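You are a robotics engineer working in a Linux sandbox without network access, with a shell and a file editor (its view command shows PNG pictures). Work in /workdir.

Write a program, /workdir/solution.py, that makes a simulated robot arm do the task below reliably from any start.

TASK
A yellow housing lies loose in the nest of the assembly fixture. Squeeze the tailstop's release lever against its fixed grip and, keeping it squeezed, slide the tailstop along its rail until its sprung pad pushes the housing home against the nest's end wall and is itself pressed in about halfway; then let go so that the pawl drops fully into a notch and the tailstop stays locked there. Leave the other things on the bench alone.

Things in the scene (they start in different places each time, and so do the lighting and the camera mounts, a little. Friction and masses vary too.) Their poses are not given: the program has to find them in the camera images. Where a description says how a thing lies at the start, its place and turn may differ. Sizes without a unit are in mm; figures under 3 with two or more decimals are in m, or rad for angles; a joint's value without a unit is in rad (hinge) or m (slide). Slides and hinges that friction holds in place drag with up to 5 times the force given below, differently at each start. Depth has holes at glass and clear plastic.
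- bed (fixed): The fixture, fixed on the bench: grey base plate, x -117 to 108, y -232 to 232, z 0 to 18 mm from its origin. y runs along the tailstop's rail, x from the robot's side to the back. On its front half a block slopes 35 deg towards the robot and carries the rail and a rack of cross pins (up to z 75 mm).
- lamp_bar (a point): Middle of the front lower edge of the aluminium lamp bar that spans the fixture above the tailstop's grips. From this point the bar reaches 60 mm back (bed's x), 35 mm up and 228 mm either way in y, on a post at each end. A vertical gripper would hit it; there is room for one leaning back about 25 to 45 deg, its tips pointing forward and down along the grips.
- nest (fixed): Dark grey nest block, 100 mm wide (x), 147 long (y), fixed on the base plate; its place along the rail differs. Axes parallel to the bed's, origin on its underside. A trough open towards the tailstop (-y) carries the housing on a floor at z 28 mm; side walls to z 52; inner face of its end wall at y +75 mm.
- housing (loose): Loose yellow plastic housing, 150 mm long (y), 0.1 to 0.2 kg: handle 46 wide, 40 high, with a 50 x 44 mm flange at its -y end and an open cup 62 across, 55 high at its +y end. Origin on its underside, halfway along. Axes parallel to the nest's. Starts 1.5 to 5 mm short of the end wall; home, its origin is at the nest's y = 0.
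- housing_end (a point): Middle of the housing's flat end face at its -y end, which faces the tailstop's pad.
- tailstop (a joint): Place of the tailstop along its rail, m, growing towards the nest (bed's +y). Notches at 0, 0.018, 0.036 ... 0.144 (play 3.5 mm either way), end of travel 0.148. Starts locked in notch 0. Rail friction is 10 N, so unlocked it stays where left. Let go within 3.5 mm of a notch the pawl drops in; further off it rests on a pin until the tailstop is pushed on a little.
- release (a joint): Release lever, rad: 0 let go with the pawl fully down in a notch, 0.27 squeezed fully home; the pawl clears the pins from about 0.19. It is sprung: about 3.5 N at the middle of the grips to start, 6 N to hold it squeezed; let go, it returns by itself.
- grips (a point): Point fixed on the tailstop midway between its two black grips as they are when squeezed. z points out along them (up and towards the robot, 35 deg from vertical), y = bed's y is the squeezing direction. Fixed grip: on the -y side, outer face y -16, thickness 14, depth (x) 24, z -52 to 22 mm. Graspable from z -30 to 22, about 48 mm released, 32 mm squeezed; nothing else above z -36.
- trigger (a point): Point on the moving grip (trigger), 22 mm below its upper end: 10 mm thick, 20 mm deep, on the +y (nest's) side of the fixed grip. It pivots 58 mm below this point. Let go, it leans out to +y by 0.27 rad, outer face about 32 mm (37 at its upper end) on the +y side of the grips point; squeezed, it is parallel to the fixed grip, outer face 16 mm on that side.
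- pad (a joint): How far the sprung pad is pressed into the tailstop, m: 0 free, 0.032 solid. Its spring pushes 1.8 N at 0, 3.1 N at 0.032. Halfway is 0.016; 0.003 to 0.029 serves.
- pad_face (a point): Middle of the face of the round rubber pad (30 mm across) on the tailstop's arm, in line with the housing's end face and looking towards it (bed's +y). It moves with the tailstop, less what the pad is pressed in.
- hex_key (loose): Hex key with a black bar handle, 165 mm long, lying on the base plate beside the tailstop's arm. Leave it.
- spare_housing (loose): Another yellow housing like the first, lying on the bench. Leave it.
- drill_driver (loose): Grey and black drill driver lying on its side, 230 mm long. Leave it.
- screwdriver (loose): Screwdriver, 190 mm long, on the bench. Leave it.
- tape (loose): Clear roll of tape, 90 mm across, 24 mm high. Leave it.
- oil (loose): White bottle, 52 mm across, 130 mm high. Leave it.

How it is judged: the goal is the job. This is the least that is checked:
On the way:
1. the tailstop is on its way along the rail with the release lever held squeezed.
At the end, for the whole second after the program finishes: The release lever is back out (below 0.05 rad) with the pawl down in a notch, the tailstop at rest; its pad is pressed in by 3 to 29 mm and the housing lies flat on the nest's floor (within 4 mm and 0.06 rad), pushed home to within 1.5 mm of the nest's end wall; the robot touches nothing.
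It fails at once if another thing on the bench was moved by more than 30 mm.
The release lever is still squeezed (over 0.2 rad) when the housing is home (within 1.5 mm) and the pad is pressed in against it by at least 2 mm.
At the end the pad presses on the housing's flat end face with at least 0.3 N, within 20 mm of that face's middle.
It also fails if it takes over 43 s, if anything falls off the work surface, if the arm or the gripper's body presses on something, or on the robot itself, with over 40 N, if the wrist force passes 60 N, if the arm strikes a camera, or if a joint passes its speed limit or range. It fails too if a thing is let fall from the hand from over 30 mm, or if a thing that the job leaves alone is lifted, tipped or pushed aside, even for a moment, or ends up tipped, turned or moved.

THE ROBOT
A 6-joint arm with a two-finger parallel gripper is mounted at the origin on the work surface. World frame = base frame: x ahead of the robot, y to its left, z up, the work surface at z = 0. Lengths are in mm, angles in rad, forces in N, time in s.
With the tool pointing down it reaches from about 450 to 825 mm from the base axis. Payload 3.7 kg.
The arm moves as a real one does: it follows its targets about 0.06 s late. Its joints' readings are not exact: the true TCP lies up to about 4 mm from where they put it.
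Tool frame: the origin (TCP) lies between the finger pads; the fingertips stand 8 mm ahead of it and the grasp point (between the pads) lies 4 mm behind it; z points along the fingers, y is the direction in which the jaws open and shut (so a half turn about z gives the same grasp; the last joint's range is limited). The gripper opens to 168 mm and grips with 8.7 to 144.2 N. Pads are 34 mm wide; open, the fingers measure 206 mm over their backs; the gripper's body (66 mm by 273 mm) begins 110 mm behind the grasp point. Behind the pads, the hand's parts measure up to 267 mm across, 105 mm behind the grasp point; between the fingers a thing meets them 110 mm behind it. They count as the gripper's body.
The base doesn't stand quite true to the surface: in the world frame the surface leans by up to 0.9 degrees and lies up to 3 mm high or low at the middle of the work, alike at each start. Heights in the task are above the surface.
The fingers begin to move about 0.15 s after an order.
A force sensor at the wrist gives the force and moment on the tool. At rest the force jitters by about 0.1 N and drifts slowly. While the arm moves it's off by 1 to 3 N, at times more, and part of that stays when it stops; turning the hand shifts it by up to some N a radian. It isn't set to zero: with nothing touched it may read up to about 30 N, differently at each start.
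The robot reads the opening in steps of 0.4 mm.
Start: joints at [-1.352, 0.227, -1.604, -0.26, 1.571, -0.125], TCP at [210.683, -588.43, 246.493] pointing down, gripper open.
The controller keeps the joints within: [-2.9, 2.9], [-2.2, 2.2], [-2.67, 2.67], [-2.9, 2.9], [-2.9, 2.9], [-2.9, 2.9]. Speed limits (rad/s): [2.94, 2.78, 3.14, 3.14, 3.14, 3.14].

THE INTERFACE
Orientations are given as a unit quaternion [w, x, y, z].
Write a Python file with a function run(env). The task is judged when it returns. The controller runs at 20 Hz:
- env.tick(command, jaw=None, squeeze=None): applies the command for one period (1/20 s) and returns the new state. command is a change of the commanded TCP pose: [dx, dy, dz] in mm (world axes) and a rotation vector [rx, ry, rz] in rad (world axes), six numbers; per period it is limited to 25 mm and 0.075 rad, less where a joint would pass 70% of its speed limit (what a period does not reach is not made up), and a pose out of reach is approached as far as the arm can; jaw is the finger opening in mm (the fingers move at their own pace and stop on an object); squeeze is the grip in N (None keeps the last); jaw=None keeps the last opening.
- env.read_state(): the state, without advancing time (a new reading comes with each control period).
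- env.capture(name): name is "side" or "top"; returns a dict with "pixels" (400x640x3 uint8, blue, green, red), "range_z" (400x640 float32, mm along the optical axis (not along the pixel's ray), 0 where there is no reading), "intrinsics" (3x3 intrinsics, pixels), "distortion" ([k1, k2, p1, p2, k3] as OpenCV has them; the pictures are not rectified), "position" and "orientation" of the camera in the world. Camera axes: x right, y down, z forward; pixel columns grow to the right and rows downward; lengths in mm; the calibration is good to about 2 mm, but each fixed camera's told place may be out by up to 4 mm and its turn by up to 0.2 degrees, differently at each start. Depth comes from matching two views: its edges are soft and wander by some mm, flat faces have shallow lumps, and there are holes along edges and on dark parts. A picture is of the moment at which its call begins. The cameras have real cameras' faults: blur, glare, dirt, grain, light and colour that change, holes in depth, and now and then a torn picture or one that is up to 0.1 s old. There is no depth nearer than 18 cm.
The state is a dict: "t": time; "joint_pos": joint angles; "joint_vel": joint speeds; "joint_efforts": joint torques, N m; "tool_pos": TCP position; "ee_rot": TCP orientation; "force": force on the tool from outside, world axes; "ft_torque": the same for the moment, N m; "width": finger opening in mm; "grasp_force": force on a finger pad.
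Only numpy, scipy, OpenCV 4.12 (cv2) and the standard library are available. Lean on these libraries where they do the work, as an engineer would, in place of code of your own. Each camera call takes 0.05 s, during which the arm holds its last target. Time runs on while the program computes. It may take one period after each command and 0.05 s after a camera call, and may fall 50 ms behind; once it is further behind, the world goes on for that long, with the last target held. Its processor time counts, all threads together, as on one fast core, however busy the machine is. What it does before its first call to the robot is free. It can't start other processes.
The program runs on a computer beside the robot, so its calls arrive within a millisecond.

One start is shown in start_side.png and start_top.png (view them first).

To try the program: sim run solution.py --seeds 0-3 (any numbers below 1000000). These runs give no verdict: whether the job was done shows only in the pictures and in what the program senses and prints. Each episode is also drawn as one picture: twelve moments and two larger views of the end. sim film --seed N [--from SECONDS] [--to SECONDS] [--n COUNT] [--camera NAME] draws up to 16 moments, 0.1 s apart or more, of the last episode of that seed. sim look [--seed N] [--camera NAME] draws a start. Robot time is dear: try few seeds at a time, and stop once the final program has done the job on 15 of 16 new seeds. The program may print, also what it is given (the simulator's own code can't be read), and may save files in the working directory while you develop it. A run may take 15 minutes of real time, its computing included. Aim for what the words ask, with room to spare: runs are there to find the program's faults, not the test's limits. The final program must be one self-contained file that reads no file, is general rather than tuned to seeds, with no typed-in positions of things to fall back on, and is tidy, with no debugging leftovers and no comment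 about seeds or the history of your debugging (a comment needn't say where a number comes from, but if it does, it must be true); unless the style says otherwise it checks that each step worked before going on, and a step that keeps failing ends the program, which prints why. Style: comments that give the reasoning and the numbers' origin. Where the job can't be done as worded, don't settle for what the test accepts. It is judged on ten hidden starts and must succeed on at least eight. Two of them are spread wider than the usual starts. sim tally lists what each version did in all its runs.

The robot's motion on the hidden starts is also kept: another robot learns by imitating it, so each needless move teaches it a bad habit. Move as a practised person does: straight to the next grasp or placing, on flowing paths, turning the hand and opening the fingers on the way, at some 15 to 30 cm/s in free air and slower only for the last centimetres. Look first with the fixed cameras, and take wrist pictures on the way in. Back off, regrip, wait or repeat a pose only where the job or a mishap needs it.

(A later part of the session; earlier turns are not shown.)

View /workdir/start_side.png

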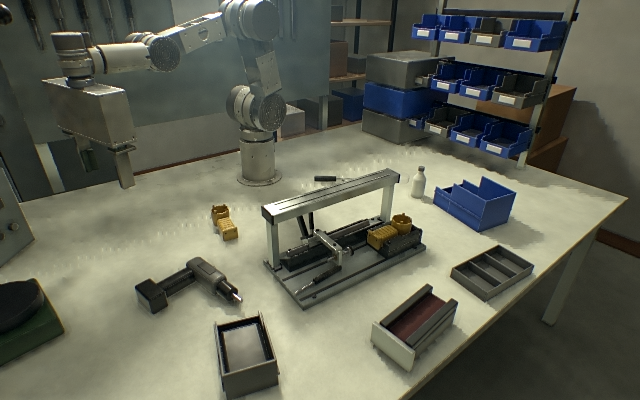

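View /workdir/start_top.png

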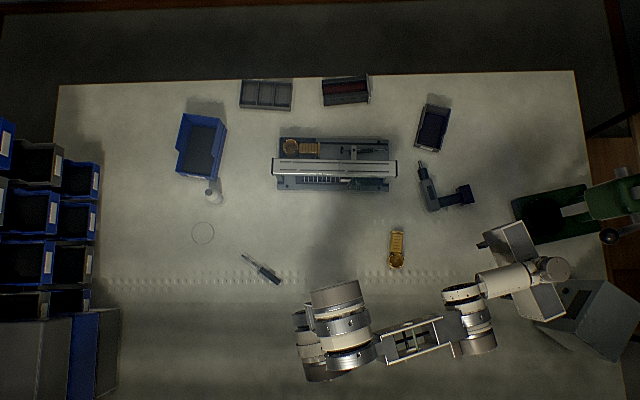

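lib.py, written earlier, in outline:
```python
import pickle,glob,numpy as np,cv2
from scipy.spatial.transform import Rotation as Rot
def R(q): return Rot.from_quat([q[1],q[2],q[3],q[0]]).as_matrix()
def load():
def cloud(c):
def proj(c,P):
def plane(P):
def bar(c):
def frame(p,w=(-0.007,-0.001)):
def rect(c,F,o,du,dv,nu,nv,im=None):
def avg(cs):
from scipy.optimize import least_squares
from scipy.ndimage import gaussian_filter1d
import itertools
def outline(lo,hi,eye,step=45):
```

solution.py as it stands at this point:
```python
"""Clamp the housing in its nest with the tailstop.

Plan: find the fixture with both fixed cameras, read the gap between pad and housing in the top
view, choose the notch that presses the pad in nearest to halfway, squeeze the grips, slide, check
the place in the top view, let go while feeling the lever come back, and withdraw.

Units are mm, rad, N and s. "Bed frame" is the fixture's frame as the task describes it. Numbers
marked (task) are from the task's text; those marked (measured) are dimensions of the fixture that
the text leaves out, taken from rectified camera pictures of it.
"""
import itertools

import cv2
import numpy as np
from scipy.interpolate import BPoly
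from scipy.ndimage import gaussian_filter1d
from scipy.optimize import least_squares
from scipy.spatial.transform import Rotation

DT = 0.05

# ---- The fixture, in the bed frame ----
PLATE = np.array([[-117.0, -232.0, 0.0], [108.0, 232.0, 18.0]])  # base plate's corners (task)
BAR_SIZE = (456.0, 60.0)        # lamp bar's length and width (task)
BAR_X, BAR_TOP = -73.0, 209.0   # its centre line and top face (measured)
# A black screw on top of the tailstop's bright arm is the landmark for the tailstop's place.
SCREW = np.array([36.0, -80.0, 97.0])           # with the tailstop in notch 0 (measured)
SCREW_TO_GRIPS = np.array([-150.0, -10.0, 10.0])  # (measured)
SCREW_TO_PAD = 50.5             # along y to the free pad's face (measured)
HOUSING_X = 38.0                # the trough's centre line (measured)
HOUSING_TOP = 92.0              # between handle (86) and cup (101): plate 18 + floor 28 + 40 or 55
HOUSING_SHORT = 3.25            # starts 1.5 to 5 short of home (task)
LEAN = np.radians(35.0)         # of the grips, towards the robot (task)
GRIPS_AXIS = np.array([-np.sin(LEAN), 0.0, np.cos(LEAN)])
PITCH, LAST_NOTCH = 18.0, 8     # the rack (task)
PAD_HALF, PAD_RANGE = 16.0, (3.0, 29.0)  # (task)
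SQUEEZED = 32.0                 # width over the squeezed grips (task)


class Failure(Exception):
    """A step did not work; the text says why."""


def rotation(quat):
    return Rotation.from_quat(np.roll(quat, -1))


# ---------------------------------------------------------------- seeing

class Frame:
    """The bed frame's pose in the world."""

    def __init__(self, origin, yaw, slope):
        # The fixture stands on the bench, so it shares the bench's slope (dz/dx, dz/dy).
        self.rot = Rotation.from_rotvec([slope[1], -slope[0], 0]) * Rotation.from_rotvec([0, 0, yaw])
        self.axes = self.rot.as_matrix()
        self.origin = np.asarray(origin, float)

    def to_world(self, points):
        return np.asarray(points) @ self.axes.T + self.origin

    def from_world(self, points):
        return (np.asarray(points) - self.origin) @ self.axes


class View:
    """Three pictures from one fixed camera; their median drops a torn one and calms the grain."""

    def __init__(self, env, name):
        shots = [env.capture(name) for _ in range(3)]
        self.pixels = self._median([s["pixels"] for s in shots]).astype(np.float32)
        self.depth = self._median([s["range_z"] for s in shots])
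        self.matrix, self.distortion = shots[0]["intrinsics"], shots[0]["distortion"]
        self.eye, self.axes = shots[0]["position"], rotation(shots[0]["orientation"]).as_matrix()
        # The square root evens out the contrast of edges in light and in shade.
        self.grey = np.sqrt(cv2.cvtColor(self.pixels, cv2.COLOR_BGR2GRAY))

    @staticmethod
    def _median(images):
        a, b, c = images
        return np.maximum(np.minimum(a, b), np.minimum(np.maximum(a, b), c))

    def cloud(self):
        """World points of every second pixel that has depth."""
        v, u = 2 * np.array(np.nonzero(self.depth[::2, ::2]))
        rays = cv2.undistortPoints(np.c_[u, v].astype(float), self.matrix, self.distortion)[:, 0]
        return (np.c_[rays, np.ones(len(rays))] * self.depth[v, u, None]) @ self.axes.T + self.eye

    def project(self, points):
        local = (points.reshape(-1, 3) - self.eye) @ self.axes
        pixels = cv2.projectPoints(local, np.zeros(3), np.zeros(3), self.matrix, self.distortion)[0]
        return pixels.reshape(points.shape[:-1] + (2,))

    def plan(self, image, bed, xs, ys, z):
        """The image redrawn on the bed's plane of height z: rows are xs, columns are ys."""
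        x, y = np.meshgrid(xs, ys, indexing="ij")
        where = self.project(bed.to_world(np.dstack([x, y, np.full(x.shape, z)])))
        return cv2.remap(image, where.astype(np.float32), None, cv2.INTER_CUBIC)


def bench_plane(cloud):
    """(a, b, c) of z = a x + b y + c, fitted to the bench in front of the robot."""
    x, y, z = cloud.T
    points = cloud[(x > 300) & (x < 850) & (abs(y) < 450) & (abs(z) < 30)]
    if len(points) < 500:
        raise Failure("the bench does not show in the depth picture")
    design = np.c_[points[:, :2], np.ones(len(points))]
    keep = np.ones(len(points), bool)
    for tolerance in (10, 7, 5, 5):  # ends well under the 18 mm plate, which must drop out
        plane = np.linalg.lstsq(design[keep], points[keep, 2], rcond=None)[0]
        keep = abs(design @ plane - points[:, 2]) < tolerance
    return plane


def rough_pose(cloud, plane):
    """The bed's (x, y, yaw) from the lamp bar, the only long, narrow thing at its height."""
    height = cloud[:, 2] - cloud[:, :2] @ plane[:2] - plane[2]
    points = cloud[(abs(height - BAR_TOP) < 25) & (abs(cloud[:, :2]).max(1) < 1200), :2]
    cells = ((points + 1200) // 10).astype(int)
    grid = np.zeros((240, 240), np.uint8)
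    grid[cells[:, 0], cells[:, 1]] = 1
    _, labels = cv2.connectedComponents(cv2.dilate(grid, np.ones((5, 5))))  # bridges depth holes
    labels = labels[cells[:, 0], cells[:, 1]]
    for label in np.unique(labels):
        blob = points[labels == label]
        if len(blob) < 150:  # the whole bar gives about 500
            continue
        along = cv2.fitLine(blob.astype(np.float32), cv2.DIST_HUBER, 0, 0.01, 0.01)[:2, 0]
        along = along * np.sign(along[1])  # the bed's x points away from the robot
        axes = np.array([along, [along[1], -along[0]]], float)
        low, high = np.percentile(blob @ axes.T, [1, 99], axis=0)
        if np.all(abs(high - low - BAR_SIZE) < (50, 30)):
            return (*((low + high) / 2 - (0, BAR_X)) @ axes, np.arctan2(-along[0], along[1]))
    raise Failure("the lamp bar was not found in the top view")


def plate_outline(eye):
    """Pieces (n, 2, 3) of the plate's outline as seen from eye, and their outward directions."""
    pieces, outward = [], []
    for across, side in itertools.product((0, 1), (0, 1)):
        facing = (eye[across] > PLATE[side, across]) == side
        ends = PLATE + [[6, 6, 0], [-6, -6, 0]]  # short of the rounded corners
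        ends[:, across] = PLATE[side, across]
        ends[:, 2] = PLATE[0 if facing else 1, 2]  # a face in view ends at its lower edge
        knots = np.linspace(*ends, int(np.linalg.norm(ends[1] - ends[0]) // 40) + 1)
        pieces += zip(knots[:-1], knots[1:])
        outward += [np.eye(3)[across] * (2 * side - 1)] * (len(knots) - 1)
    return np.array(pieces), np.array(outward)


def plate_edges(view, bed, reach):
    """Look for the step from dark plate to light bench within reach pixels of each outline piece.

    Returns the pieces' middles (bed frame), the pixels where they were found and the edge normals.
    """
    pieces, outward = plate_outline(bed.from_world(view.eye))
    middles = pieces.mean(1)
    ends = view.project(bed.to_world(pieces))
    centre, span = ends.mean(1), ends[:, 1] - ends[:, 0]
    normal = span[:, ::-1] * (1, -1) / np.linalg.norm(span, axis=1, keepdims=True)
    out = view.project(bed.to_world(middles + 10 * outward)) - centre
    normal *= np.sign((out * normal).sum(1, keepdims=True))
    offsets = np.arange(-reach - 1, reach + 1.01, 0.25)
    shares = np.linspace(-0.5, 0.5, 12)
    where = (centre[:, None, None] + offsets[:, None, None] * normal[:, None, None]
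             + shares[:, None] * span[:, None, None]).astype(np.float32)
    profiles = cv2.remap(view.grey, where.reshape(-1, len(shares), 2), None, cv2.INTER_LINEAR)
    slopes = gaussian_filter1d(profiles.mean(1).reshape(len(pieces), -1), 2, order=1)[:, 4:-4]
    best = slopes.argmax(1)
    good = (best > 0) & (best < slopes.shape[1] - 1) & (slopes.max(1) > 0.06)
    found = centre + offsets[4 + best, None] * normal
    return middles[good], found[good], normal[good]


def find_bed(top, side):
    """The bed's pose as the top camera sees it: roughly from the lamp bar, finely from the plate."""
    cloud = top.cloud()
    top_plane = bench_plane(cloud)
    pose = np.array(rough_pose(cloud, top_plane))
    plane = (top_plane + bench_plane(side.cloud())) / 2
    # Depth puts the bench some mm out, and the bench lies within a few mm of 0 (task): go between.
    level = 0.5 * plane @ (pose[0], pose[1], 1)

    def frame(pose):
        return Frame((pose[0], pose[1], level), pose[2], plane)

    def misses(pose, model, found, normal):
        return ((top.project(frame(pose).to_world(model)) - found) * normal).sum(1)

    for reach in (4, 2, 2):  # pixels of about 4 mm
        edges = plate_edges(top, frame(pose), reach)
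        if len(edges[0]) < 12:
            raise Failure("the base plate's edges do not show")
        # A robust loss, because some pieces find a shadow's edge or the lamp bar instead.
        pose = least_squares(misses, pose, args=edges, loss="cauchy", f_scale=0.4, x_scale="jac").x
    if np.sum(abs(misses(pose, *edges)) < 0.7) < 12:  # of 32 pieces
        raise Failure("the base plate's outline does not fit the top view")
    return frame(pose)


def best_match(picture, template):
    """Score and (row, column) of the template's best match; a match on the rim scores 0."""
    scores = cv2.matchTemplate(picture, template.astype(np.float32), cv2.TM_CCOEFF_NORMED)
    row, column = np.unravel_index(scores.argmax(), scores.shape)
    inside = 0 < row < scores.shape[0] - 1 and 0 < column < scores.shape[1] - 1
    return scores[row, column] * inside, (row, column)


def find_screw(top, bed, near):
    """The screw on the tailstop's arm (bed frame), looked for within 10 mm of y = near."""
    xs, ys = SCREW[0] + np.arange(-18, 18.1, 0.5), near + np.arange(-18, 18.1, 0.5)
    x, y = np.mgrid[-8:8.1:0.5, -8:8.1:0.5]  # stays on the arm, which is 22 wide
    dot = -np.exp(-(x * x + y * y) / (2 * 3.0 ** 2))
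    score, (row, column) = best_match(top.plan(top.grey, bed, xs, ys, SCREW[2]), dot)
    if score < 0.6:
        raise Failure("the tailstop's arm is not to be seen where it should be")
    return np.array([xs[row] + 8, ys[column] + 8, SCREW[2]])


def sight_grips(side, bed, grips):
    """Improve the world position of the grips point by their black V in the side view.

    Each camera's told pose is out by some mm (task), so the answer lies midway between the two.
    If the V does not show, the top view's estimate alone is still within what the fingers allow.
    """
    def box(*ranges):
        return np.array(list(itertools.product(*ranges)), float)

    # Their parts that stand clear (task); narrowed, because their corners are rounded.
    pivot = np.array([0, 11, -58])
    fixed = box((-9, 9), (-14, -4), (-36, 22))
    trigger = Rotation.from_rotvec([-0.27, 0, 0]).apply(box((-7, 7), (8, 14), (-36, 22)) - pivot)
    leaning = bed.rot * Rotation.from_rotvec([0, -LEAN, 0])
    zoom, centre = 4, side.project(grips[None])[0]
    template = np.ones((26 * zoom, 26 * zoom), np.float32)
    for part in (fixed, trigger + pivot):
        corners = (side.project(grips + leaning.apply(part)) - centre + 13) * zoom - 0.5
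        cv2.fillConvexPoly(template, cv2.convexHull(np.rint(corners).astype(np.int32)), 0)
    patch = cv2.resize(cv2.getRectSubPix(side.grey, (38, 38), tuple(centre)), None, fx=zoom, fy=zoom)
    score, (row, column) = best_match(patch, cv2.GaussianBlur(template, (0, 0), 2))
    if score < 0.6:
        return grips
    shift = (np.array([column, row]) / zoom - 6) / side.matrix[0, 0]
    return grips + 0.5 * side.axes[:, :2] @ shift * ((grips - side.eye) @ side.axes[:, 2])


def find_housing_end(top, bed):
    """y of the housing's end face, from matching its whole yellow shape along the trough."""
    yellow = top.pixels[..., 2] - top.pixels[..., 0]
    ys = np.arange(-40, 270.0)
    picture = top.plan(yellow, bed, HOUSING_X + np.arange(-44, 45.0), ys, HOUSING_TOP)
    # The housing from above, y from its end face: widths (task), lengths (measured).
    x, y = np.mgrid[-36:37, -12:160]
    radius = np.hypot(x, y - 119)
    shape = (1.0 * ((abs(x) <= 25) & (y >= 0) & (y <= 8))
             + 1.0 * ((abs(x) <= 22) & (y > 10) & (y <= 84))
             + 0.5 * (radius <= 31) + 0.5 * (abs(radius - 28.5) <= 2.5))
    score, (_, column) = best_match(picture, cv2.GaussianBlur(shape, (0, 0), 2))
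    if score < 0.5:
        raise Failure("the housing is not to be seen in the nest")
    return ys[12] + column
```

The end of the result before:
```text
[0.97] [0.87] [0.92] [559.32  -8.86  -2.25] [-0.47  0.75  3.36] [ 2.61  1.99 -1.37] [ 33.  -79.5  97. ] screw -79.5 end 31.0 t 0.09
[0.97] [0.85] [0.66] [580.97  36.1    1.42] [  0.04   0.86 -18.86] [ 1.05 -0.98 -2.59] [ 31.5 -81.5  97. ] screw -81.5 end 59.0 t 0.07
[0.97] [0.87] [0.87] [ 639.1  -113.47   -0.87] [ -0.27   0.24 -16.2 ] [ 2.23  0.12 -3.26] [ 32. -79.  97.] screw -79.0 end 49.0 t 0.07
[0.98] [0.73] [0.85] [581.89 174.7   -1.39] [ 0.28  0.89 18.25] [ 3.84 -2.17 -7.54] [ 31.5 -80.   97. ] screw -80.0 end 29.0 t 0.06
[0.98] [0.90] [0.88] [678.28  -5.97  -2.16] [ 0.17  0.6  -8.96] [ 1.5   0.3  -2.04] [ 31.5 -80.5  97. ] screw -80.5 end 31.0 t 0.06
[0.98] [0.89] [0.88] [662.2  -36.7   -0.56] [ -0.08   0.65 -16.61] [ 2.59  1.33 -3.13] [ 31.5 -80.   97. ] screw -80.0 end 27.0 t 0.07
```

```bash
cd /workdir; sed -i 's/SCREW = np.array(\[36.0/SCREW = np.array([32.0/; s/\[-150.0, -10.0, 10.0\]/[-145.0, -10.0, 7.0]/' solution.py; cp solution.py see.py
cat > move.py <<'E'


# ---------------------------------------------------------------- moving

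OPEN = 96.0
GRASP_DEPTH = 8.0
GENTLE, FIRM = 12.0, 80.0
GIVE = 0.01


def smooth(share):
    """Minimum-jerk easing from 0 to 1; its peak rate is 1.875 times the mean."""
    s = np.clip(share, 0, 1)
    return s ** 3 * (10 - 15 * s + 6 * s * s)


def eased_steps(length, peak_speed):
    """Steps, one per period, that add up to length with a minimum-jerk speed."""
    count = max(6, int(np.ceil(1.875 * abs(length) / peak_speed / DT)))
    return length * np.diff(smooth(np.linspace(0, 1, count + 1)))


class Hand:
    """The robot, with steps and forces in the bed's axes."""

    def __init__(self, env, bed):
        self.env, self.bed = env, bed
        self.state = env.read_state()
        self.tare()

    def tare(self):
        self.zero = self.state["force"]

    @property
    def force(self):
        return (self.state["force"] - self.zero) @ self.bed.axes

    @property
    def position(self):
        return self.bed.from_world(self.state["tool_pos"])

    @property
    def width(self):
        return self.state["width"]

    def step(self, move=(0, 0, 0), turn=(0, 0, 0), jaw=None, squeeze=None):
        self.state = self.env.tick(np.r_[self.bed.axes @ move, turn], jaw, squeeze)

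    def give(self, low=-2.0, high=2.0):
        force = self.force
        return np.clip(GIVE * (force - np.clip(force, low, high)), -0.6, 0.6)


def approach(hand, grips):
    goal = grips - GRASP_DEPTH * GRIPS_AXIS
    controls = np.array([hand.position, grips + 170 * GRIPS_AXIS, grips + 35 * GRIPS_AXIS])
    path = np.vstack([BPoly(controls[:, None], [0, 1])(np.linspace(0, 1, 200)), goal])
    along = np.r_[0, np.cumsum(np.linalg.norm(np.diff(path, axis=0), axis=1))]
    gone = np.r_[0, np.cumsum(eased_steps(along[-1], 300))]
    points = np.column_stack([np.interp(gone, along, axis) for axis in path.T])
    wanted = hand.bed.rot * Rotation.from_matrix(
        np.column_stack([np.cross((0, -1, 0), -GRIPS_AXIS), (0, -1, 0), -GRIPS_AXIS]))
    turn = (wanted * rotation(hand.state["ee_rot"]).inv()).as_rotvec()
    turned = smooth(np.linspace(0, 1.25, len(gone)))
    for move, share, left in zip(np.diff(points, axis=0), np.diff(turned), along[-1] - gone[1:]):
        hand.step(move, share * turn, jaw=OPEN, squeeze=GENTLE)
        if left > 45:
            hand.tare()
        elif np.linalg.norm(hand.force) > 15:
            raise Failure("the fingers met something on the way in")
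    print('arrive', hand.position - goal, (wanted * rotation(hand.state["ee_rot"]).inv()).as_rotvec())


def squeeze(hand):
    hand.step(); hand.step()
    hand.tare()
    for k in range(40):
        hand.step(hand.give((-2, -2, -2), (2, 7, 2)), jaw=20, squeeze=GENTLE)
        if hand.width < 36: break
    for k in range(14):
        hand.step(hand.give((-2, -2, -2), (2, 2, 2)), jaw=20, squeeze=min(FIRM, GENTLE + 8 * k))
    if abs(hand.width - SQUEEZED) > 3:
        raise Failure("not squeezed")


def slide(hand, length):
    for step in eased_steps(length, 100):
        hand.step(hand.give() * (1, 0, 1) + (0, step, 0))
        if np.linalg.norm(hand.force) > 54:
            raise Failure("stuck")
    for k in range(3):
        hand.step(hand.give() * (1, 0, 1))


def run(env):
    top, side = View(env, "top"), View(env, "side")
    bed = find_bed(top, side)
    screw = find_screw(top, bed, SCREW[1])
    end = find_housing_end(top, bed)
    grips = bed.from_world(sight_grips(side, bed, bed.to_world(screw + SCREW_TO_GRIPS)))
    gap = end + HOUSING_SHORT - screw[1] - SCREW_TO_PAD
    travel = PITCH * round((gap + PAD_HALF) / PITCH)
    print(bed.origin, bed.rot.as_rotvec(), screw, end, grips, gap, travel)
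    hand = Hand(env, bed)
    approach(hand, grips)
    squeeze(hand)
    moved = find_screw(View(env, "top"), bed, screw[1])[1] - screw[1]
    print('moved', moved, hand.position - grips)
    slide(hand, travel - moved)
    top = View(env, "top")
    print('at', find_screw(top, bed, screw[1] + travel)[1] - screw[1], find_housing_end(top, bed), hand.position - grips)
    for k in range(30):
        hand.step(jaw=min(OPEN, 32 + 3 * k))
    for step in eased_steps(70, 200):
        hand.step(step * GRIPS_AXIS)
    top = View(env, "top"); View(env, "side")
    print('end', find_screw(top, bed, screw[1] + travel)[1] - screw[1], find_housing_end(top, bed))
E
cat > wrap.py <<'E'


_run = run
def run(env):
    import pickle, os, time
    np.set_printoptions(precision=2, suppress=True)
    class W:
        log = []; caps = []
        def tick(s, c, jaw=None, squeeze=None):
            st = env.tick(c, jaw, squeeze); s.log.append((np.array(c), jaw, squeeze, st)); return st
        def read_state(s): return env.read_state()
        def capture(s, n):
            c = env.capture(n); s.caps.append((n, c)); return c
    w = W()
    try:
        _run(w)
    except Failure as e:
        print('FAIL', e)
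    t = env.read_state()['t']
    for n in ('top', 'side'): w.capture(n)
    name = 'logs/r%d_%d.pkl' % (time.time(), os.getpid())
    pickle.dump((w.log, w.caps), open(name, 'wb')); print(name, 't', t)
E
mkdir -p logs; cat see.py move.py wrap.py > dev.py; sim run dev.py --seeds 4
```

```text
seed 4: ran (5.6 s)
  peaks (forces smoothed over 0.04 s; joint_speed as a share of its limit): {'wrist_N': 15.84, 'joint_speed': 0.39}
  printed:
    [662.58 -36.94  -0.54] [-0.    0.01 -0.16] [ 31.  -79.5  97. ] 27.0 [-113.3   -88.97  103.31] 59.25 72.0
    FAIL the fingers met something on the way in
    logs/r1799220883_3200.pkl t 4.2
seed 4 drawn, picture: /workdir/pics/film_7_4.png
1 run
```

View /workdir/pics/film_7_4.png

```bash
cd /workdir; cat > show.py <<'E'
import sys,pickle,glob,numpy as np
from lib import *
np.set_printoptions(precision=2,suppress=True,linewidth=200,floatmode='fixed',sign=' ')
f=sys.argv[1] if len(sys.argv)>1 and sys.argv[1]!='-' else sorted(glob.glob('logs/*'))[-1]
t0=float(sys.argv[2]) if len(sys.argv)>2 else 0
t1=float(sys.argv[3]) if len(sys.argv)>3 else 99
log,caps=pickle.load(open(f,'rb'))
y=-R(log[-1][3]['ee_rot'])[:,1]; A=np.c_[np.cross(y,[0,0,1]),y,[0,0,1]]
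cmd=np.array([210.683,-588.43,246.493]); z=None
for c,j,q,s in log:
    cmd=cmd+c[:3]
    if t0<=s['t']<=t1:
        if z is None: z=s['force']
        print('%.2f'%s['t'],c[:3]@A,s['tool_pos']@A,(cmd-s['tool_pos'])@A,'F',(s['force']-z)@A,'w %.1f g %.1f'%(s['width'],s['grasp_force']),j and round(j,1),q,s['joint_pos'] if len(sys.argv)>4 else '')
E
python3 show.py - 0 99 j
```

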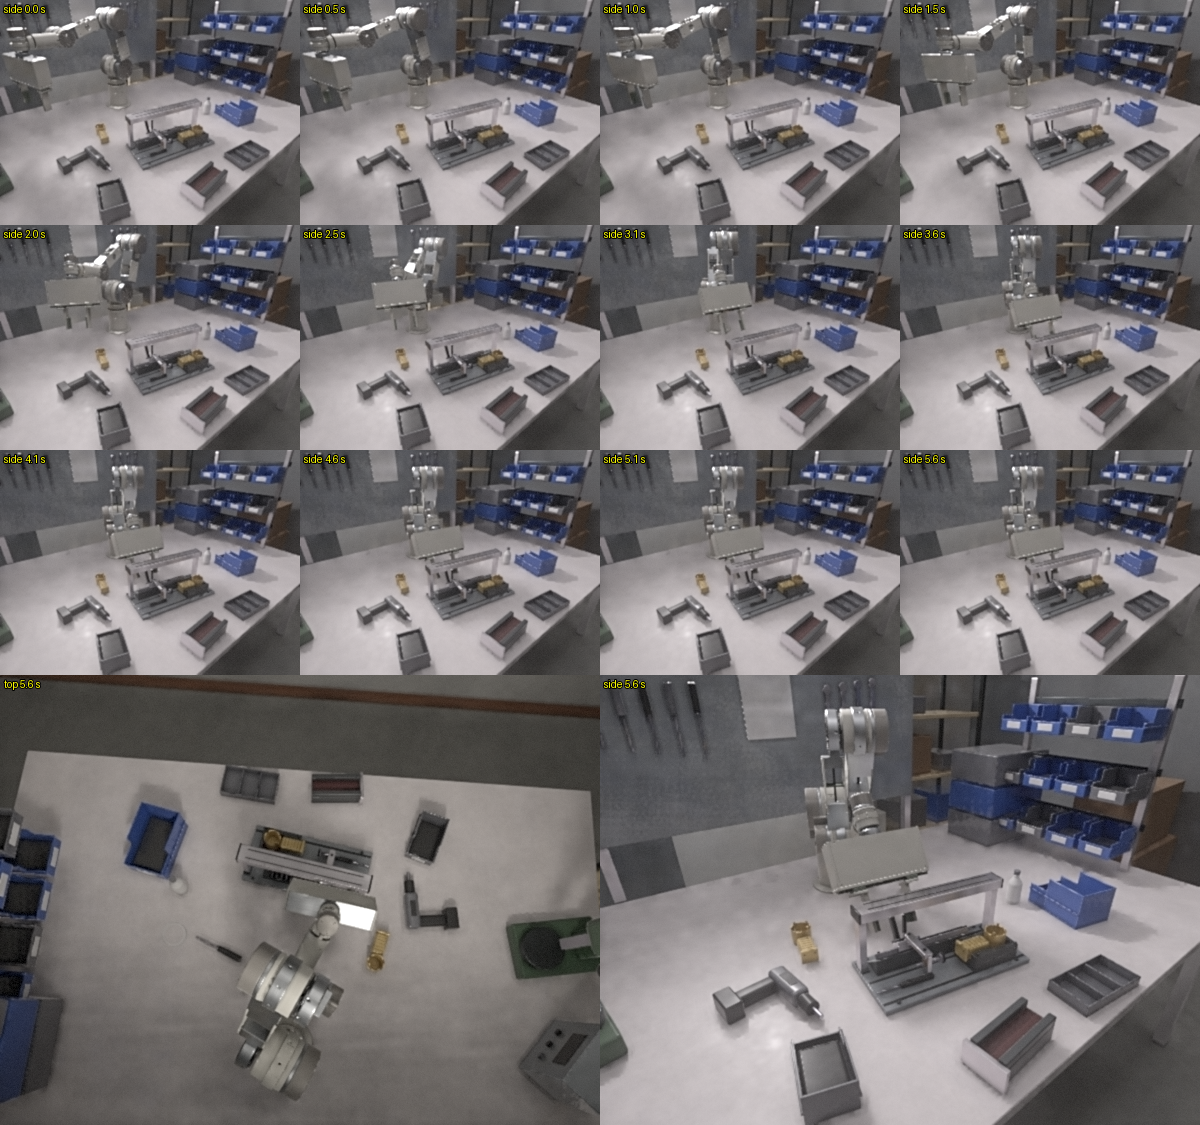

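```text
0.35 [ 0.00  0.01 -0.00] [ 299.16 -545.92  245.97] [ 0.17 -0.39  0.52] F [ 0.00  0.00  0.00] w 168.0 g 0.0 96.0 12.0 [-1.35  0.23 -1.60 -0.26  1.57 -0.13]
0.40 [ 0.02  0.08 -0.00] [ 299.16 -545.92  245.99] [ 0.19 -0.31  0.50] F [-0.02 -0.00 -0.03] w 168.0 g 0.0 96.0 12.0 [-1.35  0.23 -1.60 -0.26  1.57 -0.13]
0.45 [ 0.06  0.20 -0.00] [ 299.17 -545.93  246.08] [ 0.24 -0.10  0.41] F [ 0.07  0.17 -0.08] w 168.0 g 0.0 96.0 12.0 [-1.35  0.23 -1.60 -0.26  1.57 -0.13]
0.50 [ 0.11  0.39 -0.00] [ 299.17 -545.94  246.27] [ 0.35  0.29  0.22] F [ 0.19 -0.18  0.05] w 164.5 g 0.0 96.0 12.0 [-1.35  0.23 -1.61 -0.26  1.57 -0.13]
0.55 [ 0.18  0.62 -0.00] [ 299.15 -545.82  246.37] [ 0.55  0.79  0.12] F [-0.16 -0.35 -0.20] w 158.3 g 0.0 96.0 12.0 [-1.35  0.22 -1.61 -0.26  1.57 -0.13]
0.60 [ 0.26  0.90 -0.00] [ 299.22 -545.34  246.33] [ 0.73  1.22  0.15] F [ 0.16 -0.43 -0.05] w 150.9 g 0.0 96.0 12.0 [-1.35  0.22 -1.61 -0.26  1.57 -0.13]
0.65 [ 0.35  1.23 -0.01] [ 299.41 -544.49  246.23] [ 0.89  1.59  0.24] F [ 0.14 -0.41  0.05] w 143.5 g 0.0 96.0 12.0 [-1.35  0.22 -1.61 -0.27  1.57 -0.13]
0.70 [ 0.46  1.59 -0.01] [ 299.77 -543.27  246.15] [ 1.00  1.96  0.32] F [-0.28 -0.43 -0.20] w 135.8 g 0.0 96.0 12.0 [-1.35  0.22 -1.62 -0.27  1.57 -0.13]
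0.75 [ 0.57  1.99 -0.01] [ 300.28 -541.67  246.12] [ 1.06  2.35  0.34] F [-0.36 -0.16 -0.31] w 128.0 g 0.0 96.0 12.0 [-1.35  0.21 -1.63 -0.28  1.58 -0.14]
0.80 [ 0.70  2.42 -0.02] [ 300.93 -539.67  246.12] [ 1.10  2.77  0.32] F [ 0.98 -0.55  0.88] w 120.2 g 0.0 96.0 12.0 [-1.35  0.20 -1.64 -0.28  1.58 -0.14]
0.85 [ 0.83  2.87 -0.02] [ 301.71 -537.25  246.15] [ 1.15  3.21  0.27] F [ 0.13  0.27 -0.26] w 112.4 g 0.0 96.0 12.0 [-1.35  0.20 -1.65 -0.29  1.58 -0.15]
0.90 [ 0.97  3.35 -0.02] [ 302.60 -534.37  246.18] [ 1.22  3.68  0.22] F [ 1.44  0.48 -0.43] w 104.6 g 0.0 96.0 12.0 [-1.35  0.19 -1.67 -0.30  1.58 -0.16]
0.95 [ 1.11  3.84 -0.03] [ 303.61 -531.03  246.20] [ 1.33  4.18  0.17] F [ 0.67 -0.47 -1.20] w 99.2 g 0.0 96.0 12.0 [-1.35  0.18 -1.68 -0.31  1.59 -0.16]
1.00 [ 1.26  4.35 -0.04] [ 304.72 -527.23  246.21] [ 1.48  4.74  0.12] F [ 0.28 -0.79 -1.08] w 97.2 g 0.0 96.0 12.0 [-1.34  0.16 -1.70 -0.32  1.59 -0.17]
1.05 [ 1.42  4.87 -0.05] [ 305.97 -522.95  246.20] [ 1.64  5.32  0.08] F [ 0.45  0.66  0.64] w 96.5 g 0.0 96.0 12.0 [-1.34  0.15 -1.72 -0.33  1.60 -0.18]
1.10 [ 1.57  5.40 -0.06] [ 307.36 -518.15  246.15] [ 1.82  5.92  0.06] F [ 0.88 -0.05  1.04] w 96.1 g 0.0 96.0 12.0 [-1.34  0.14 -1.74 -0.35  1.60 -0.19]
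1.15 [ 1.73  5.94 -0.07] [ 308.90 -512.81  246.09] [ 2.02  6.53  0.05] F [ 0.01 -0.04  0.94] w 96.1 g 0.0 96.0 12.0 [-1.34  0.12 -1.77 -0.36  1.61 -0.21]
1.20 [ 1.90  6.47 -0.09] [ 310.61 -506.94  246.03] [ 2.21  7.13  0.02] F [-0.09 -0.88 -0.83] w 96.1 g 0.0 96.0 12.0 [-1.33  0.10 -1.79 -0.38  1.62 -0.22]
1.25 [ 2.06  7.01 -0.11] [ 312.48 -500.53  245.96] [ 2.40  7.72 -0.01] F [ 0.71 -0.33 -0.39] w 96.1 g 0.0 96.0 12.0 [-1.33  0.08 -1.82 -0.40  1.62 -0.23]
1.30 [ 2.23  7.54 -0.13] [ 314.51 -493.58  245.88] [ 2.59  8.32 -0.06] F [ 0.33  0.27 -0.06] w 96.1 g 0.0 96.0 12.0 [-1.33  0.06 -1.85 -0.42  1.63 -0.25]
1.35 [ 2.39  8.07 -0.15] [ 316.71 -486.10  245.78] [ 2.79  8.91 -0.12] F [ 1.20 -0.43 -0.66] w 96.1 g 0.0 96.0 12.0 [-1.32  0.04 -1.88 -0.43  1.64 -0.26]
1.40 [ 2.56  8.58 -0.18] [ 319.08 -478.10  245.67] [ 2.98  9.49 -0.19] F [ 1.35 -0.88 -1.76] w 96.1 g 0.0 96.0 12.0 [-1.32  0.02 -1.91 -0.45  1.65 -0.28]
1.45 [ 2.72  9.09 -0.21] [ 321.60 -469.57  245.52] [ 3.18 10.05 -0.25] F [ 2.20 -0.15 -1.06] w 96.1 g 0.0 96.0 12.0 [-1.31 -0.00 -1.95 -0.47  1.66 -0.30]
1.50 [ 2.89  9.58 -0.25] [ 324.29 -460.54  245.35] [ 3.37 10.61 -0.33] F [ 1.55 -0.68 -2.86] w 96.1 g 0.0 96.0 12.0 [-1.31 -0.03 -1.98 -0.49  1.67 -0.32]
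1.55 [ 3.05 10.05 -0.29] [ 327.15 -451.03  245.15] [ 3.57 11.14 -0.41] F [ 0.39 -1.65 -1.08] w 96.1 g 0.0 96.0 12.0 [-1.30 -0.05 -2.02 -0.52  1.68 -0.33]
1.60 [ 3.21 10.51 -0.33] [ 330.16 -441.04  244.90] [ 3.76 11.66 -0.49] F [ 0.12 -1.36  0.10] w 96.1 g 0.0 96.0 12.0 [-1.30 -0.08 -2.06 -0.54  1.69 -0.35]
1.65 [ 3.36 10.94 -0.38] [ 333.33 -430.59  244.62] [ 3.95 12.15 -0.58] F [-0.62 -2.18  0.91] w 96.1 g 0.0 96.0 12.0 [-1.29 -0.11 -2.09 -0.56  1.70 -0.37]
1.70 [ 3.52 11.35 -0.43] [ 336.66 -419.71  244.28] [ 4.14 12.62 -0.68] F [ 0.09 -1.23 -0.43] w 96.1 g 0.0 96.0 12.0 [-1.28 -0.14 -2.13 -0.58  1.71 -0.39]
1.75 [ 3.67 11.74 -0.49] [ 340.14 -408.42  243.90] [ 4.32 13.07 -0.78] F [ 2.10 -1.94 -0.76] w 96.1 g 0.0 96.0 12.0 [-1.27 -0.16 -2.17 -0.60  1.73 -0.41]
1.80 [ 3.81 12.10 -0.55] [ 343.77 -396.74  243.47] [ 4.51 13.49 -0.90] F [ 1.57 -0.97 -0.31] w 96.1 g 0.0 96.0 12.0 [-1.26 -0.19 -2.21 -0.62  1.74 -0.42]
1.85 [ 3.95 12.43 -0.62] [ 347.54 -384.70  242.97] [ 4.68 13.89 -1.02] F [ 1.67  0.94 -0.21] w 96.1 g 0.0 96.0 12.0 [-1.25 -0.22 -2.24 -0.64  1.75 -0.44]
1.90 [ 4.09 12.74 -0.69] [ 351.46 -372.34  242.42] [ 4.86 14.26 -1.16] F [ 1.83  0.23  0.71] w 96.1 g 0.0 96.0 12.0 [-1.24 -0.25 -2.28 -0.66  1.77 -0.46]
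1.95 [ 4.22 13.01 -0.77] [ 355.52 -359.67  241.81] [ 5.02 14.60 -1.32] F [-0.15 -0.86  1.73] w 96.1 g 0.0 96.0 12.0 [-1.23 -0.28 -2.32 -0.68  1.78 -0.47]
2.00 [ 4.35 13.25 -0.86] [ 359.71 -346.73  241.12] [ 5.18 14.91 -1.49] F [ 0.77 -1.33  1.76] w 96.1 g 0.0 96.0 12.0 [-1.22 -0.31 -2.35 -0.70  1.79 -0.49]
2.05 [ 4.47 13.46 -0.95] [ 364.03 -333.56  240.36] [ 5.33 15.20 -1.68] F [ 0.45  0.49  1.16] w 96.1 g 0.0 96.0 12.0 [-1.20 -0.34 -2.39 -0.73  1.80 -0.50]
2.10 [ 4.59 13.63 -1.05] [ 368.49 -320.18  239.53] [ 5.47 15.45 -1.90] F [ 0.04 -1.44  1.14] w 96.1 g 0.0 96.0 12.0 [-1.19 -0.36 -2.43 -0.75  1.81 -0.51]
2.15 [ 4.70 13.77 -1.15] [ 373.06 -306.63  238.62] [ 5.60 15.67 -2.14] F [-0.83  1.27  0.54] w 96.1 g 0.0 96.0 12.0 [-1.17 -0.39 -2.46 -0.77  1.83 -0.52]
2.20 [ 4.81 13.87 -1.27] [ 377.75 -292.94  237.64] [ 5.72 15.85 -2.42] F [ 0.81 -0.58  0.91] w 96.1 g 0.0 96.0 12.0 [-1.15 -0.41 -2.50 -0.79  1.84 -0.53]
2.25 [ 4.91 13.94 -1.39] [ 382.57 -279.16  236.57] [ 5.82 16.00 -2.75] F [ 0.15 -2.04  0.17] w 96.1 g 0.0 96.0 12.0 [-1.14 -0.44 -2.53 -0.82  1.85 -0.54]
2.30 [ 5.01 13.96 -1.51] [ 387.49 -265.31  235.42] [ 5.91 16.12 -3.10] F [ 0.85  0.68 -0.55] w 96.1 g 0.0 96.0 12.0 [-1.11 -0.46 -2.56 -0.85  1.85 -0.54]
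2.35 [ 5.10 13.95 -1.65] [ 392.53 -251.43  234.18] [ 5.97 16.19 -3.52] F [ 2.40 -0.23 -0.74] w 96.1 g 0.0 96.0 12.0 [-1.09 -0.47 -2.59 -0.88  1.86 -0.54]
2.40 [ 5.18 13.90 -1.79] [ 397.66 -237.56  232.86] [ 6.02 16.22 -3.98] F [ 1.49 -0.79 -2.16] w 96.1 g 0.0 96.0 12.0 [-1.07 -0.49 -2.63 -0.91  1.87 -0.54]
2.45 [ 5.26 13.81 -1.94] [ 402.92 -223.76  231.42] [ 6.02 16.24 -4.48] F [ 0.20  0.32 -0.06] w 96.1 g 0.0 96.0 12.0 [-1.04 -0.50 -2.65 -0.95  1.87 -0.54]
2.50 [ 5.34 13.68 -2.10] [ 409.25 -211.18  231.37] [ 5.04 17.34 -6.54] F [ -6.49   7.27 -35.91] w 96.1 g 0.0 96.0 12.0 [-1.01 -0.50 -2.67 -0.98  1.88 -0.54]
2.55 [ 5.40 13.51 -2.27] [ 418.88 -201.26  236.98] [  0.80  20.94 -14.42] F [ 2.02 -3.62  9.35] w 96.1 g 0.0 96.0 12.0 [-0.98 -0.49 -2.67 -1.00  1.88 -0.53]
2.60 [ 5.47 13.30 -2.45] [ 427.97 -189.84  239.01] [ -2.81  22.81 -18.89] F [-0.09 -2.16  0.48] w 96.1 g 0.0 96.0 12.0 [-0.95 -0.47 -2.67 -1.03  1.88 -0.52]
2.65 [ 5.53 13.04 -2.63] [ 436.78 -178.29  239.65] [ -6.10  24.31 -22.17] F [ 1.17 -1.19  2.45] w 96.1 g 0.0 96.0 12.0 [-0.91 -0.45 -2.67 -1.06  1.87 -0.51]
2.70 [ 5.58 12.75 -2.83] [ 445.46 -166.87  239.72] [ -9.20  25.63 -25.06] F [ 2.04 -1.50 -0.38] w 96.1 g 0.0 96.0 12.0 [-0.88 -0.43 -2.67 -1.10  1.87 -0.49]
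2.75 [ 5.63 12.40 -3.04] [ 454.07 -155.51  239.38] [-12.18  26.68 -27.76] F [ 0.58 -0.78  1.37] w 96.1 g 0.0 96.0 12.0 [-0.84 -0.40 -2.67 -1.14  1.86 -0.48]
2.80 [ 5.67 12.02 -3.26] [ 462.50 -144.24  238.55] [-14.95  27.42 -30.19] F [-0.32 -1.53  0.25] w 96.1 g 0.0 96.0 12.0 [-0.81 -0.36 -2.67 -1.18  1.86 -0.46]
2.85 [ 5.71 11.58 -3.49] [ 470.68 -133.07  237.11] [-17.42  27.83 -32.23] F [ 1.95 -0.04  0.36] w 96.1 g 0.0 96.0 12.0 [-0.77 -0.32 -2.67 -1.23  1.85 -0.45]
2.90 [ 5.74 11.09 -3.73] [ 478.52 -122.05  234.97] [-19.52  27.90 -33.82] F [ 1.75  0.85  2.45] w 96.1 g 0.0 96.0 12.0 [-0.74 -0.28 -2.67 -1.29  1.84 -0.43]
2.95 [ 5.76 10.56 -3.99] [ 485.91 -111.24  232.09] [-21.15  27.65 -34.94] F [ 1.02  2.56  1.30] w 96.1 g 0.0 96.0 12.0 [-0.70 -0.24 -2.67 -1.34  1.83 -0.41]
3.00 [ 5.78  9.96 -4.26] [ 492.79 -100.74  228.51] [-22.24  27.11 -35.61] F [ 1.50  1.29 -0.13] w 96.1 g 0.0 96.0 12.0 [-0.67 -0.19 -2.67 -1.40  1.82 -0.39]
3.05 [ 5.79  9.30 -4.54] [499.05 -90.61 224.21] [-22.71  26.28 -35.85] F [ 1.83 -0.71 -1.25] w 96.1 g 0.0 96.0 12.0 [-0.64 -0.14 -2.67 -1.46  1.81 -0.38]
3.10 [ 5.79  8.58 -4.83] [504.50 -80.88 218.92] [-22.38  25.13 -35.39] F [ 0.94 -0.20  1.05] w 96.1 g 0.0 96.0 12.0 [-0.61 -0.09 -2.67 -1.52  1.80 -0.36]
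3.15 [ 5.77  7.78 -5.12] [509.29 -71.69 212.60] [-21.40  23.73 -34.19] F [ 0.93  0.53  0.99] w 96.1 g 0.0 96.0 12.0 [-0.59 -0.03 -2.67 -1.58  1.79 -0.34]
3.20 [ 5.72  6.91 -5.41] [514.36 -63.47 206.41] [-20.76  22.41 -33.41] F [ 2.94  0.55  0.02] w 96.1 g 0.0 96.0 12.0 [-0.56  0.02 -2.66 -1.64  1.79 -0.33]
3.25 [ 5.63  5.96 -5.68] [519.88 -56.28 200.54] [-20.64  21.19 -33.22] F [ 1.91  1.45 -0.69] w 96.1 g 0.0 96.0 12.0 [-0.54  0.08 -2.66 -1.69  1.78 -0.31]
3.30 [ 5.50  4.94 -5.90] [525.49 -50.08 194.61] [-20.75  19.93 -33.20] F [ 2.76  0.65  1.08] w 96.1 g 0.0 96.0 12.0 [-0.52  0.13 -2.65 -1.74  1.77 -0.30]
3.35 [ 5.30  3.88 -6.05] [530.99 -44.88 188.46] [-20.94  18.61 -33.09] F [ 2.85  1.62  0.89] w 96.1 g 0.0 96.0 12.0 [-0.50  0.18 -2.63 -1.78  1.76 -0.29]
3.40 [ 5.04  2.81 -6.10] [536.26 -40.75 182.12] [-21.19  17.27 -32.86] F [ 2.84  1.23  0.70] w 96.1 g 0.0 96.0 12.0 [-0.49  0.23 -2.62 -1.82  1.75 -0.28]
3.45 [ 4.70  1.78 -6.03] [541.27 -37.70 175.73] [-21.50  16.02 -32.50] F [ 3.96  0.18  0.21] w 96.1 g 0.0 96.0 12.0 [-0.47  0.28 -2.61 -1.85  1.75 -0.27]
3.50 [ 4.30  0.88 -5.83] [545.96 -35.74 169.41] [-21.88  14.93 -32.01] F [ 1.44  0.98  0.07] w 96.1 g 0.0 96.0 12.0 [-0.47  0.32 -2.59 -1.88  1.75 -0.26]
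3.55 [ 3.87  0.13 -5.52] [550.26 -34.79 163.33] [-22.31  14.10 -31.45] F [ 2.03  0.20  0.10] w 96.1 g 0.0 96.0 12.0 [-0.46  0.36 -2.58 -1.91  1.74 -0.26]
3.60 [ 3.51 -0.08 -5.09] [554.15 -34.69 157.61] [-22.69  13.92 -30.82] F [ 2.34  1.71 -0.02] w 96.1 g 0.0 96.0 12.0 [-0.46  0.40 -2.56 -1.93  1.74 -0.25]
3.65 [ 3.20 -0.08 -4.63] [557.67 -35.11 152.39] [-23.01  14.27 -30.24] F [ 1.01  0.45 -2.36] w 96.1 g 0.0 96.0 12.0 [-0.45  0.43 -2.55 -1.95  1.74 -0.25]
3.70 [ 2.88 -0.07 -4.18] [560.88 -35.64 147.75] [-23.34  14.73 -29.77] F [ 1.44 -0.37 -0.18] w 96.1 g 0.0 96.0 12.0 [-0.45  0.46 -2.54 -1.97  1.74 -0.25]
3.75 [ 2.57 -0.06 -3.73] [563.83 -36.04 143.67] [-23.72  15.06 -29.42] F [ 1.82 -0.64  0.10] w 96.1 g 0.0 96.0 12.0 [-0.45  0.48 -2.53 -1.98  1.74 -0.25]
3.80 [ 2.27 -0.05 -3.29] [566.49 -36.27 140.08] [-24.11  15.25 -29.12] F [ 1.85 -0.71 -0.14] w 96.1 g 0.0 96.0 12.0 [-0.45  0.50 -2.52 -1.99  1.74 -0.25]
3.85 [ 1.98 -0.05 -2.87] [568.86 -36.40 136.93] [-24.50  15.32 -28.83] F [ 1.24 -0.57  0.29] w 96.1 g 0.0 96.0 12.0 [-0.45  0.52 -2.51 -2.00  1.73 -0.24]
3.90 [ 1.70 -0.04 -2.46] [570.92 -36.47 134.17] [-24.86  15.35 -28.53] F [ 0.95 -0.74 -1.29] w 96.1 g 0.0 96.0 12.0 [-0.45  0.54 -2.50 -2.01  1.73 -0.24]
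3.95 [ 1.43 -0.03 -2.07] [572.72 -36.60 131.80] [-25.23  15.45 -28.24] F [-2.83 -0.43  0.19] w 96.1 g 1.5 96.0 12.0 [-0.45  0.55 -2.49 -2.01  1.73 -0.24]
4.00 [ 1.18 -0.03 -1.70] [574.15 -36.82 129.71] [-25.49  15.65 -27.84] F [-8.11 -0.73  1.05] w 96.1 g 3.6 96.0 12.0 [-0.44  0.56 -2.49 -2.02  1.73 -0.24]
4.05 [ 0.94 -0.02 -1.36] [575.28 -36.98 127.92] [-25.68  15.78 -27.41] F [-10.14  -0.03   1.04] w 96.1 g 4.3 96.0 12.0 [-0.44  0.57 -2.48 -2.02  1.73 -0.24]
4.10 [ 0.73 -0.02 -1.05] [576.17 -37.06 126.49] [-25.84  15.85 -27.04] F [-11.01  -0.17   1.48] w 96.1 g 4.7 96.0 12.0 [-0.44  0.58 -2.48 -2.03  1.73 -0.24]
4.15 [ 0.53 -0.01 -0.77] [576.87 -37.13 125.42] [-26.00  15.90 -26.74] F [-13.01  -0.58   2.49] w 96.1 g 5.4 96.0 12.0 [-0.44  0.58 -2.48 -2.03  1.73 -0.24]
4.20 [ 0.37 -0.01 -0.53] [577.37 -37.17 124.65] [-26.14  15.94 -26.50] F [-14.16  -0.25   2.75] w 96.1 g 5.9 96.0 12.0 [-0.44  0.59 -2.47 -2.03  1.73 -0.24]
```

```bash
cd /workdir; cat > kin.py <<'E'
import pickle,glob
from lib import *
np.set_printoptions(precision=3,suppress=True,linewidth=200)
L=[l[3] for f in sorted(glob.glob('logs/*')) for l in pickle.load(open(f,'rb'))[0]]
q=np.array([s['joint_pos'] for s in L]); P=np.array([s['tool_pos'] for s in L]); Rm=Rot.from_matrix([R(s['ee_rot']) for s in L])
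def rv(ax,a): return Rot.from_rotvec(np.outer(a,ax))
X,Y,Z=np.eye(3)
# orientation structure
for s4,s5,s6,a5,a6 in itertools.product((1,-1),(1,-1),(1,-1),range(3),range(3)):
  for s3 in (1,-1):
    M=rv(Z,q[:,0])*rv(Y,q[:,1]+s3*q[:,2]+s4*q[:,3])*rv(np.eye(3)[a5],s5*q[:,4])*rv(np.eye(3)[a6],s6*q[:,5])
    E=M.inv()*Rm; e=(E*E[0].inv()).magnitude().max()
    if e<.05: print(s3,s4,s5,s6,a5,a6,e,E[0].as_matrix().round(2).tolist()); best=(s3,s4,s5,s6,a5,a6)
s3,s4,s5,s6,a5,a6=best
R1=rv(Z,q[:,0]);R2=R1*rv(Y,q[:,1]);R3=R2*rv(Y,s3*q[:,2]);R4=R3*rv(Y,s4*q[:,3]);R5=R4*rv(np.eye(3)[a5],s5*q[:,4])
cols=[R1.apply(X),R1.apply(Y),R1.apply(Z),R2.apply(X),R2.apply(Z),R3.apply(X),R3.apply(Z),R4.apply(X),R4.apply(Z),Rm.apply(Z)]
A=np.stack([c.ravel() for c in cols],1); w,*_=np.linalg.lstsq(A,P.ravel(),rcond=None); print(w,abs(A@w-P.ravel()).max(),np.linalg.svd(A)[1])
E
python3 kin.py
```

```text
-1 1 1 -1 2 1 7.631521572941402e-16 [[0.0, -1.0, -0.0], [0.0, 0.0, -1.0], [1.0, 0.0, 0.0]]
[  0.    78.   309.58  -0.   334.6   -0.   325.74  -0.   230.16 305.39] 6.821210263296962e-13 [19.047 17.081  8.919  4.581  4.004  2.055  2.05   0.673  0.09   0.09 ]
```

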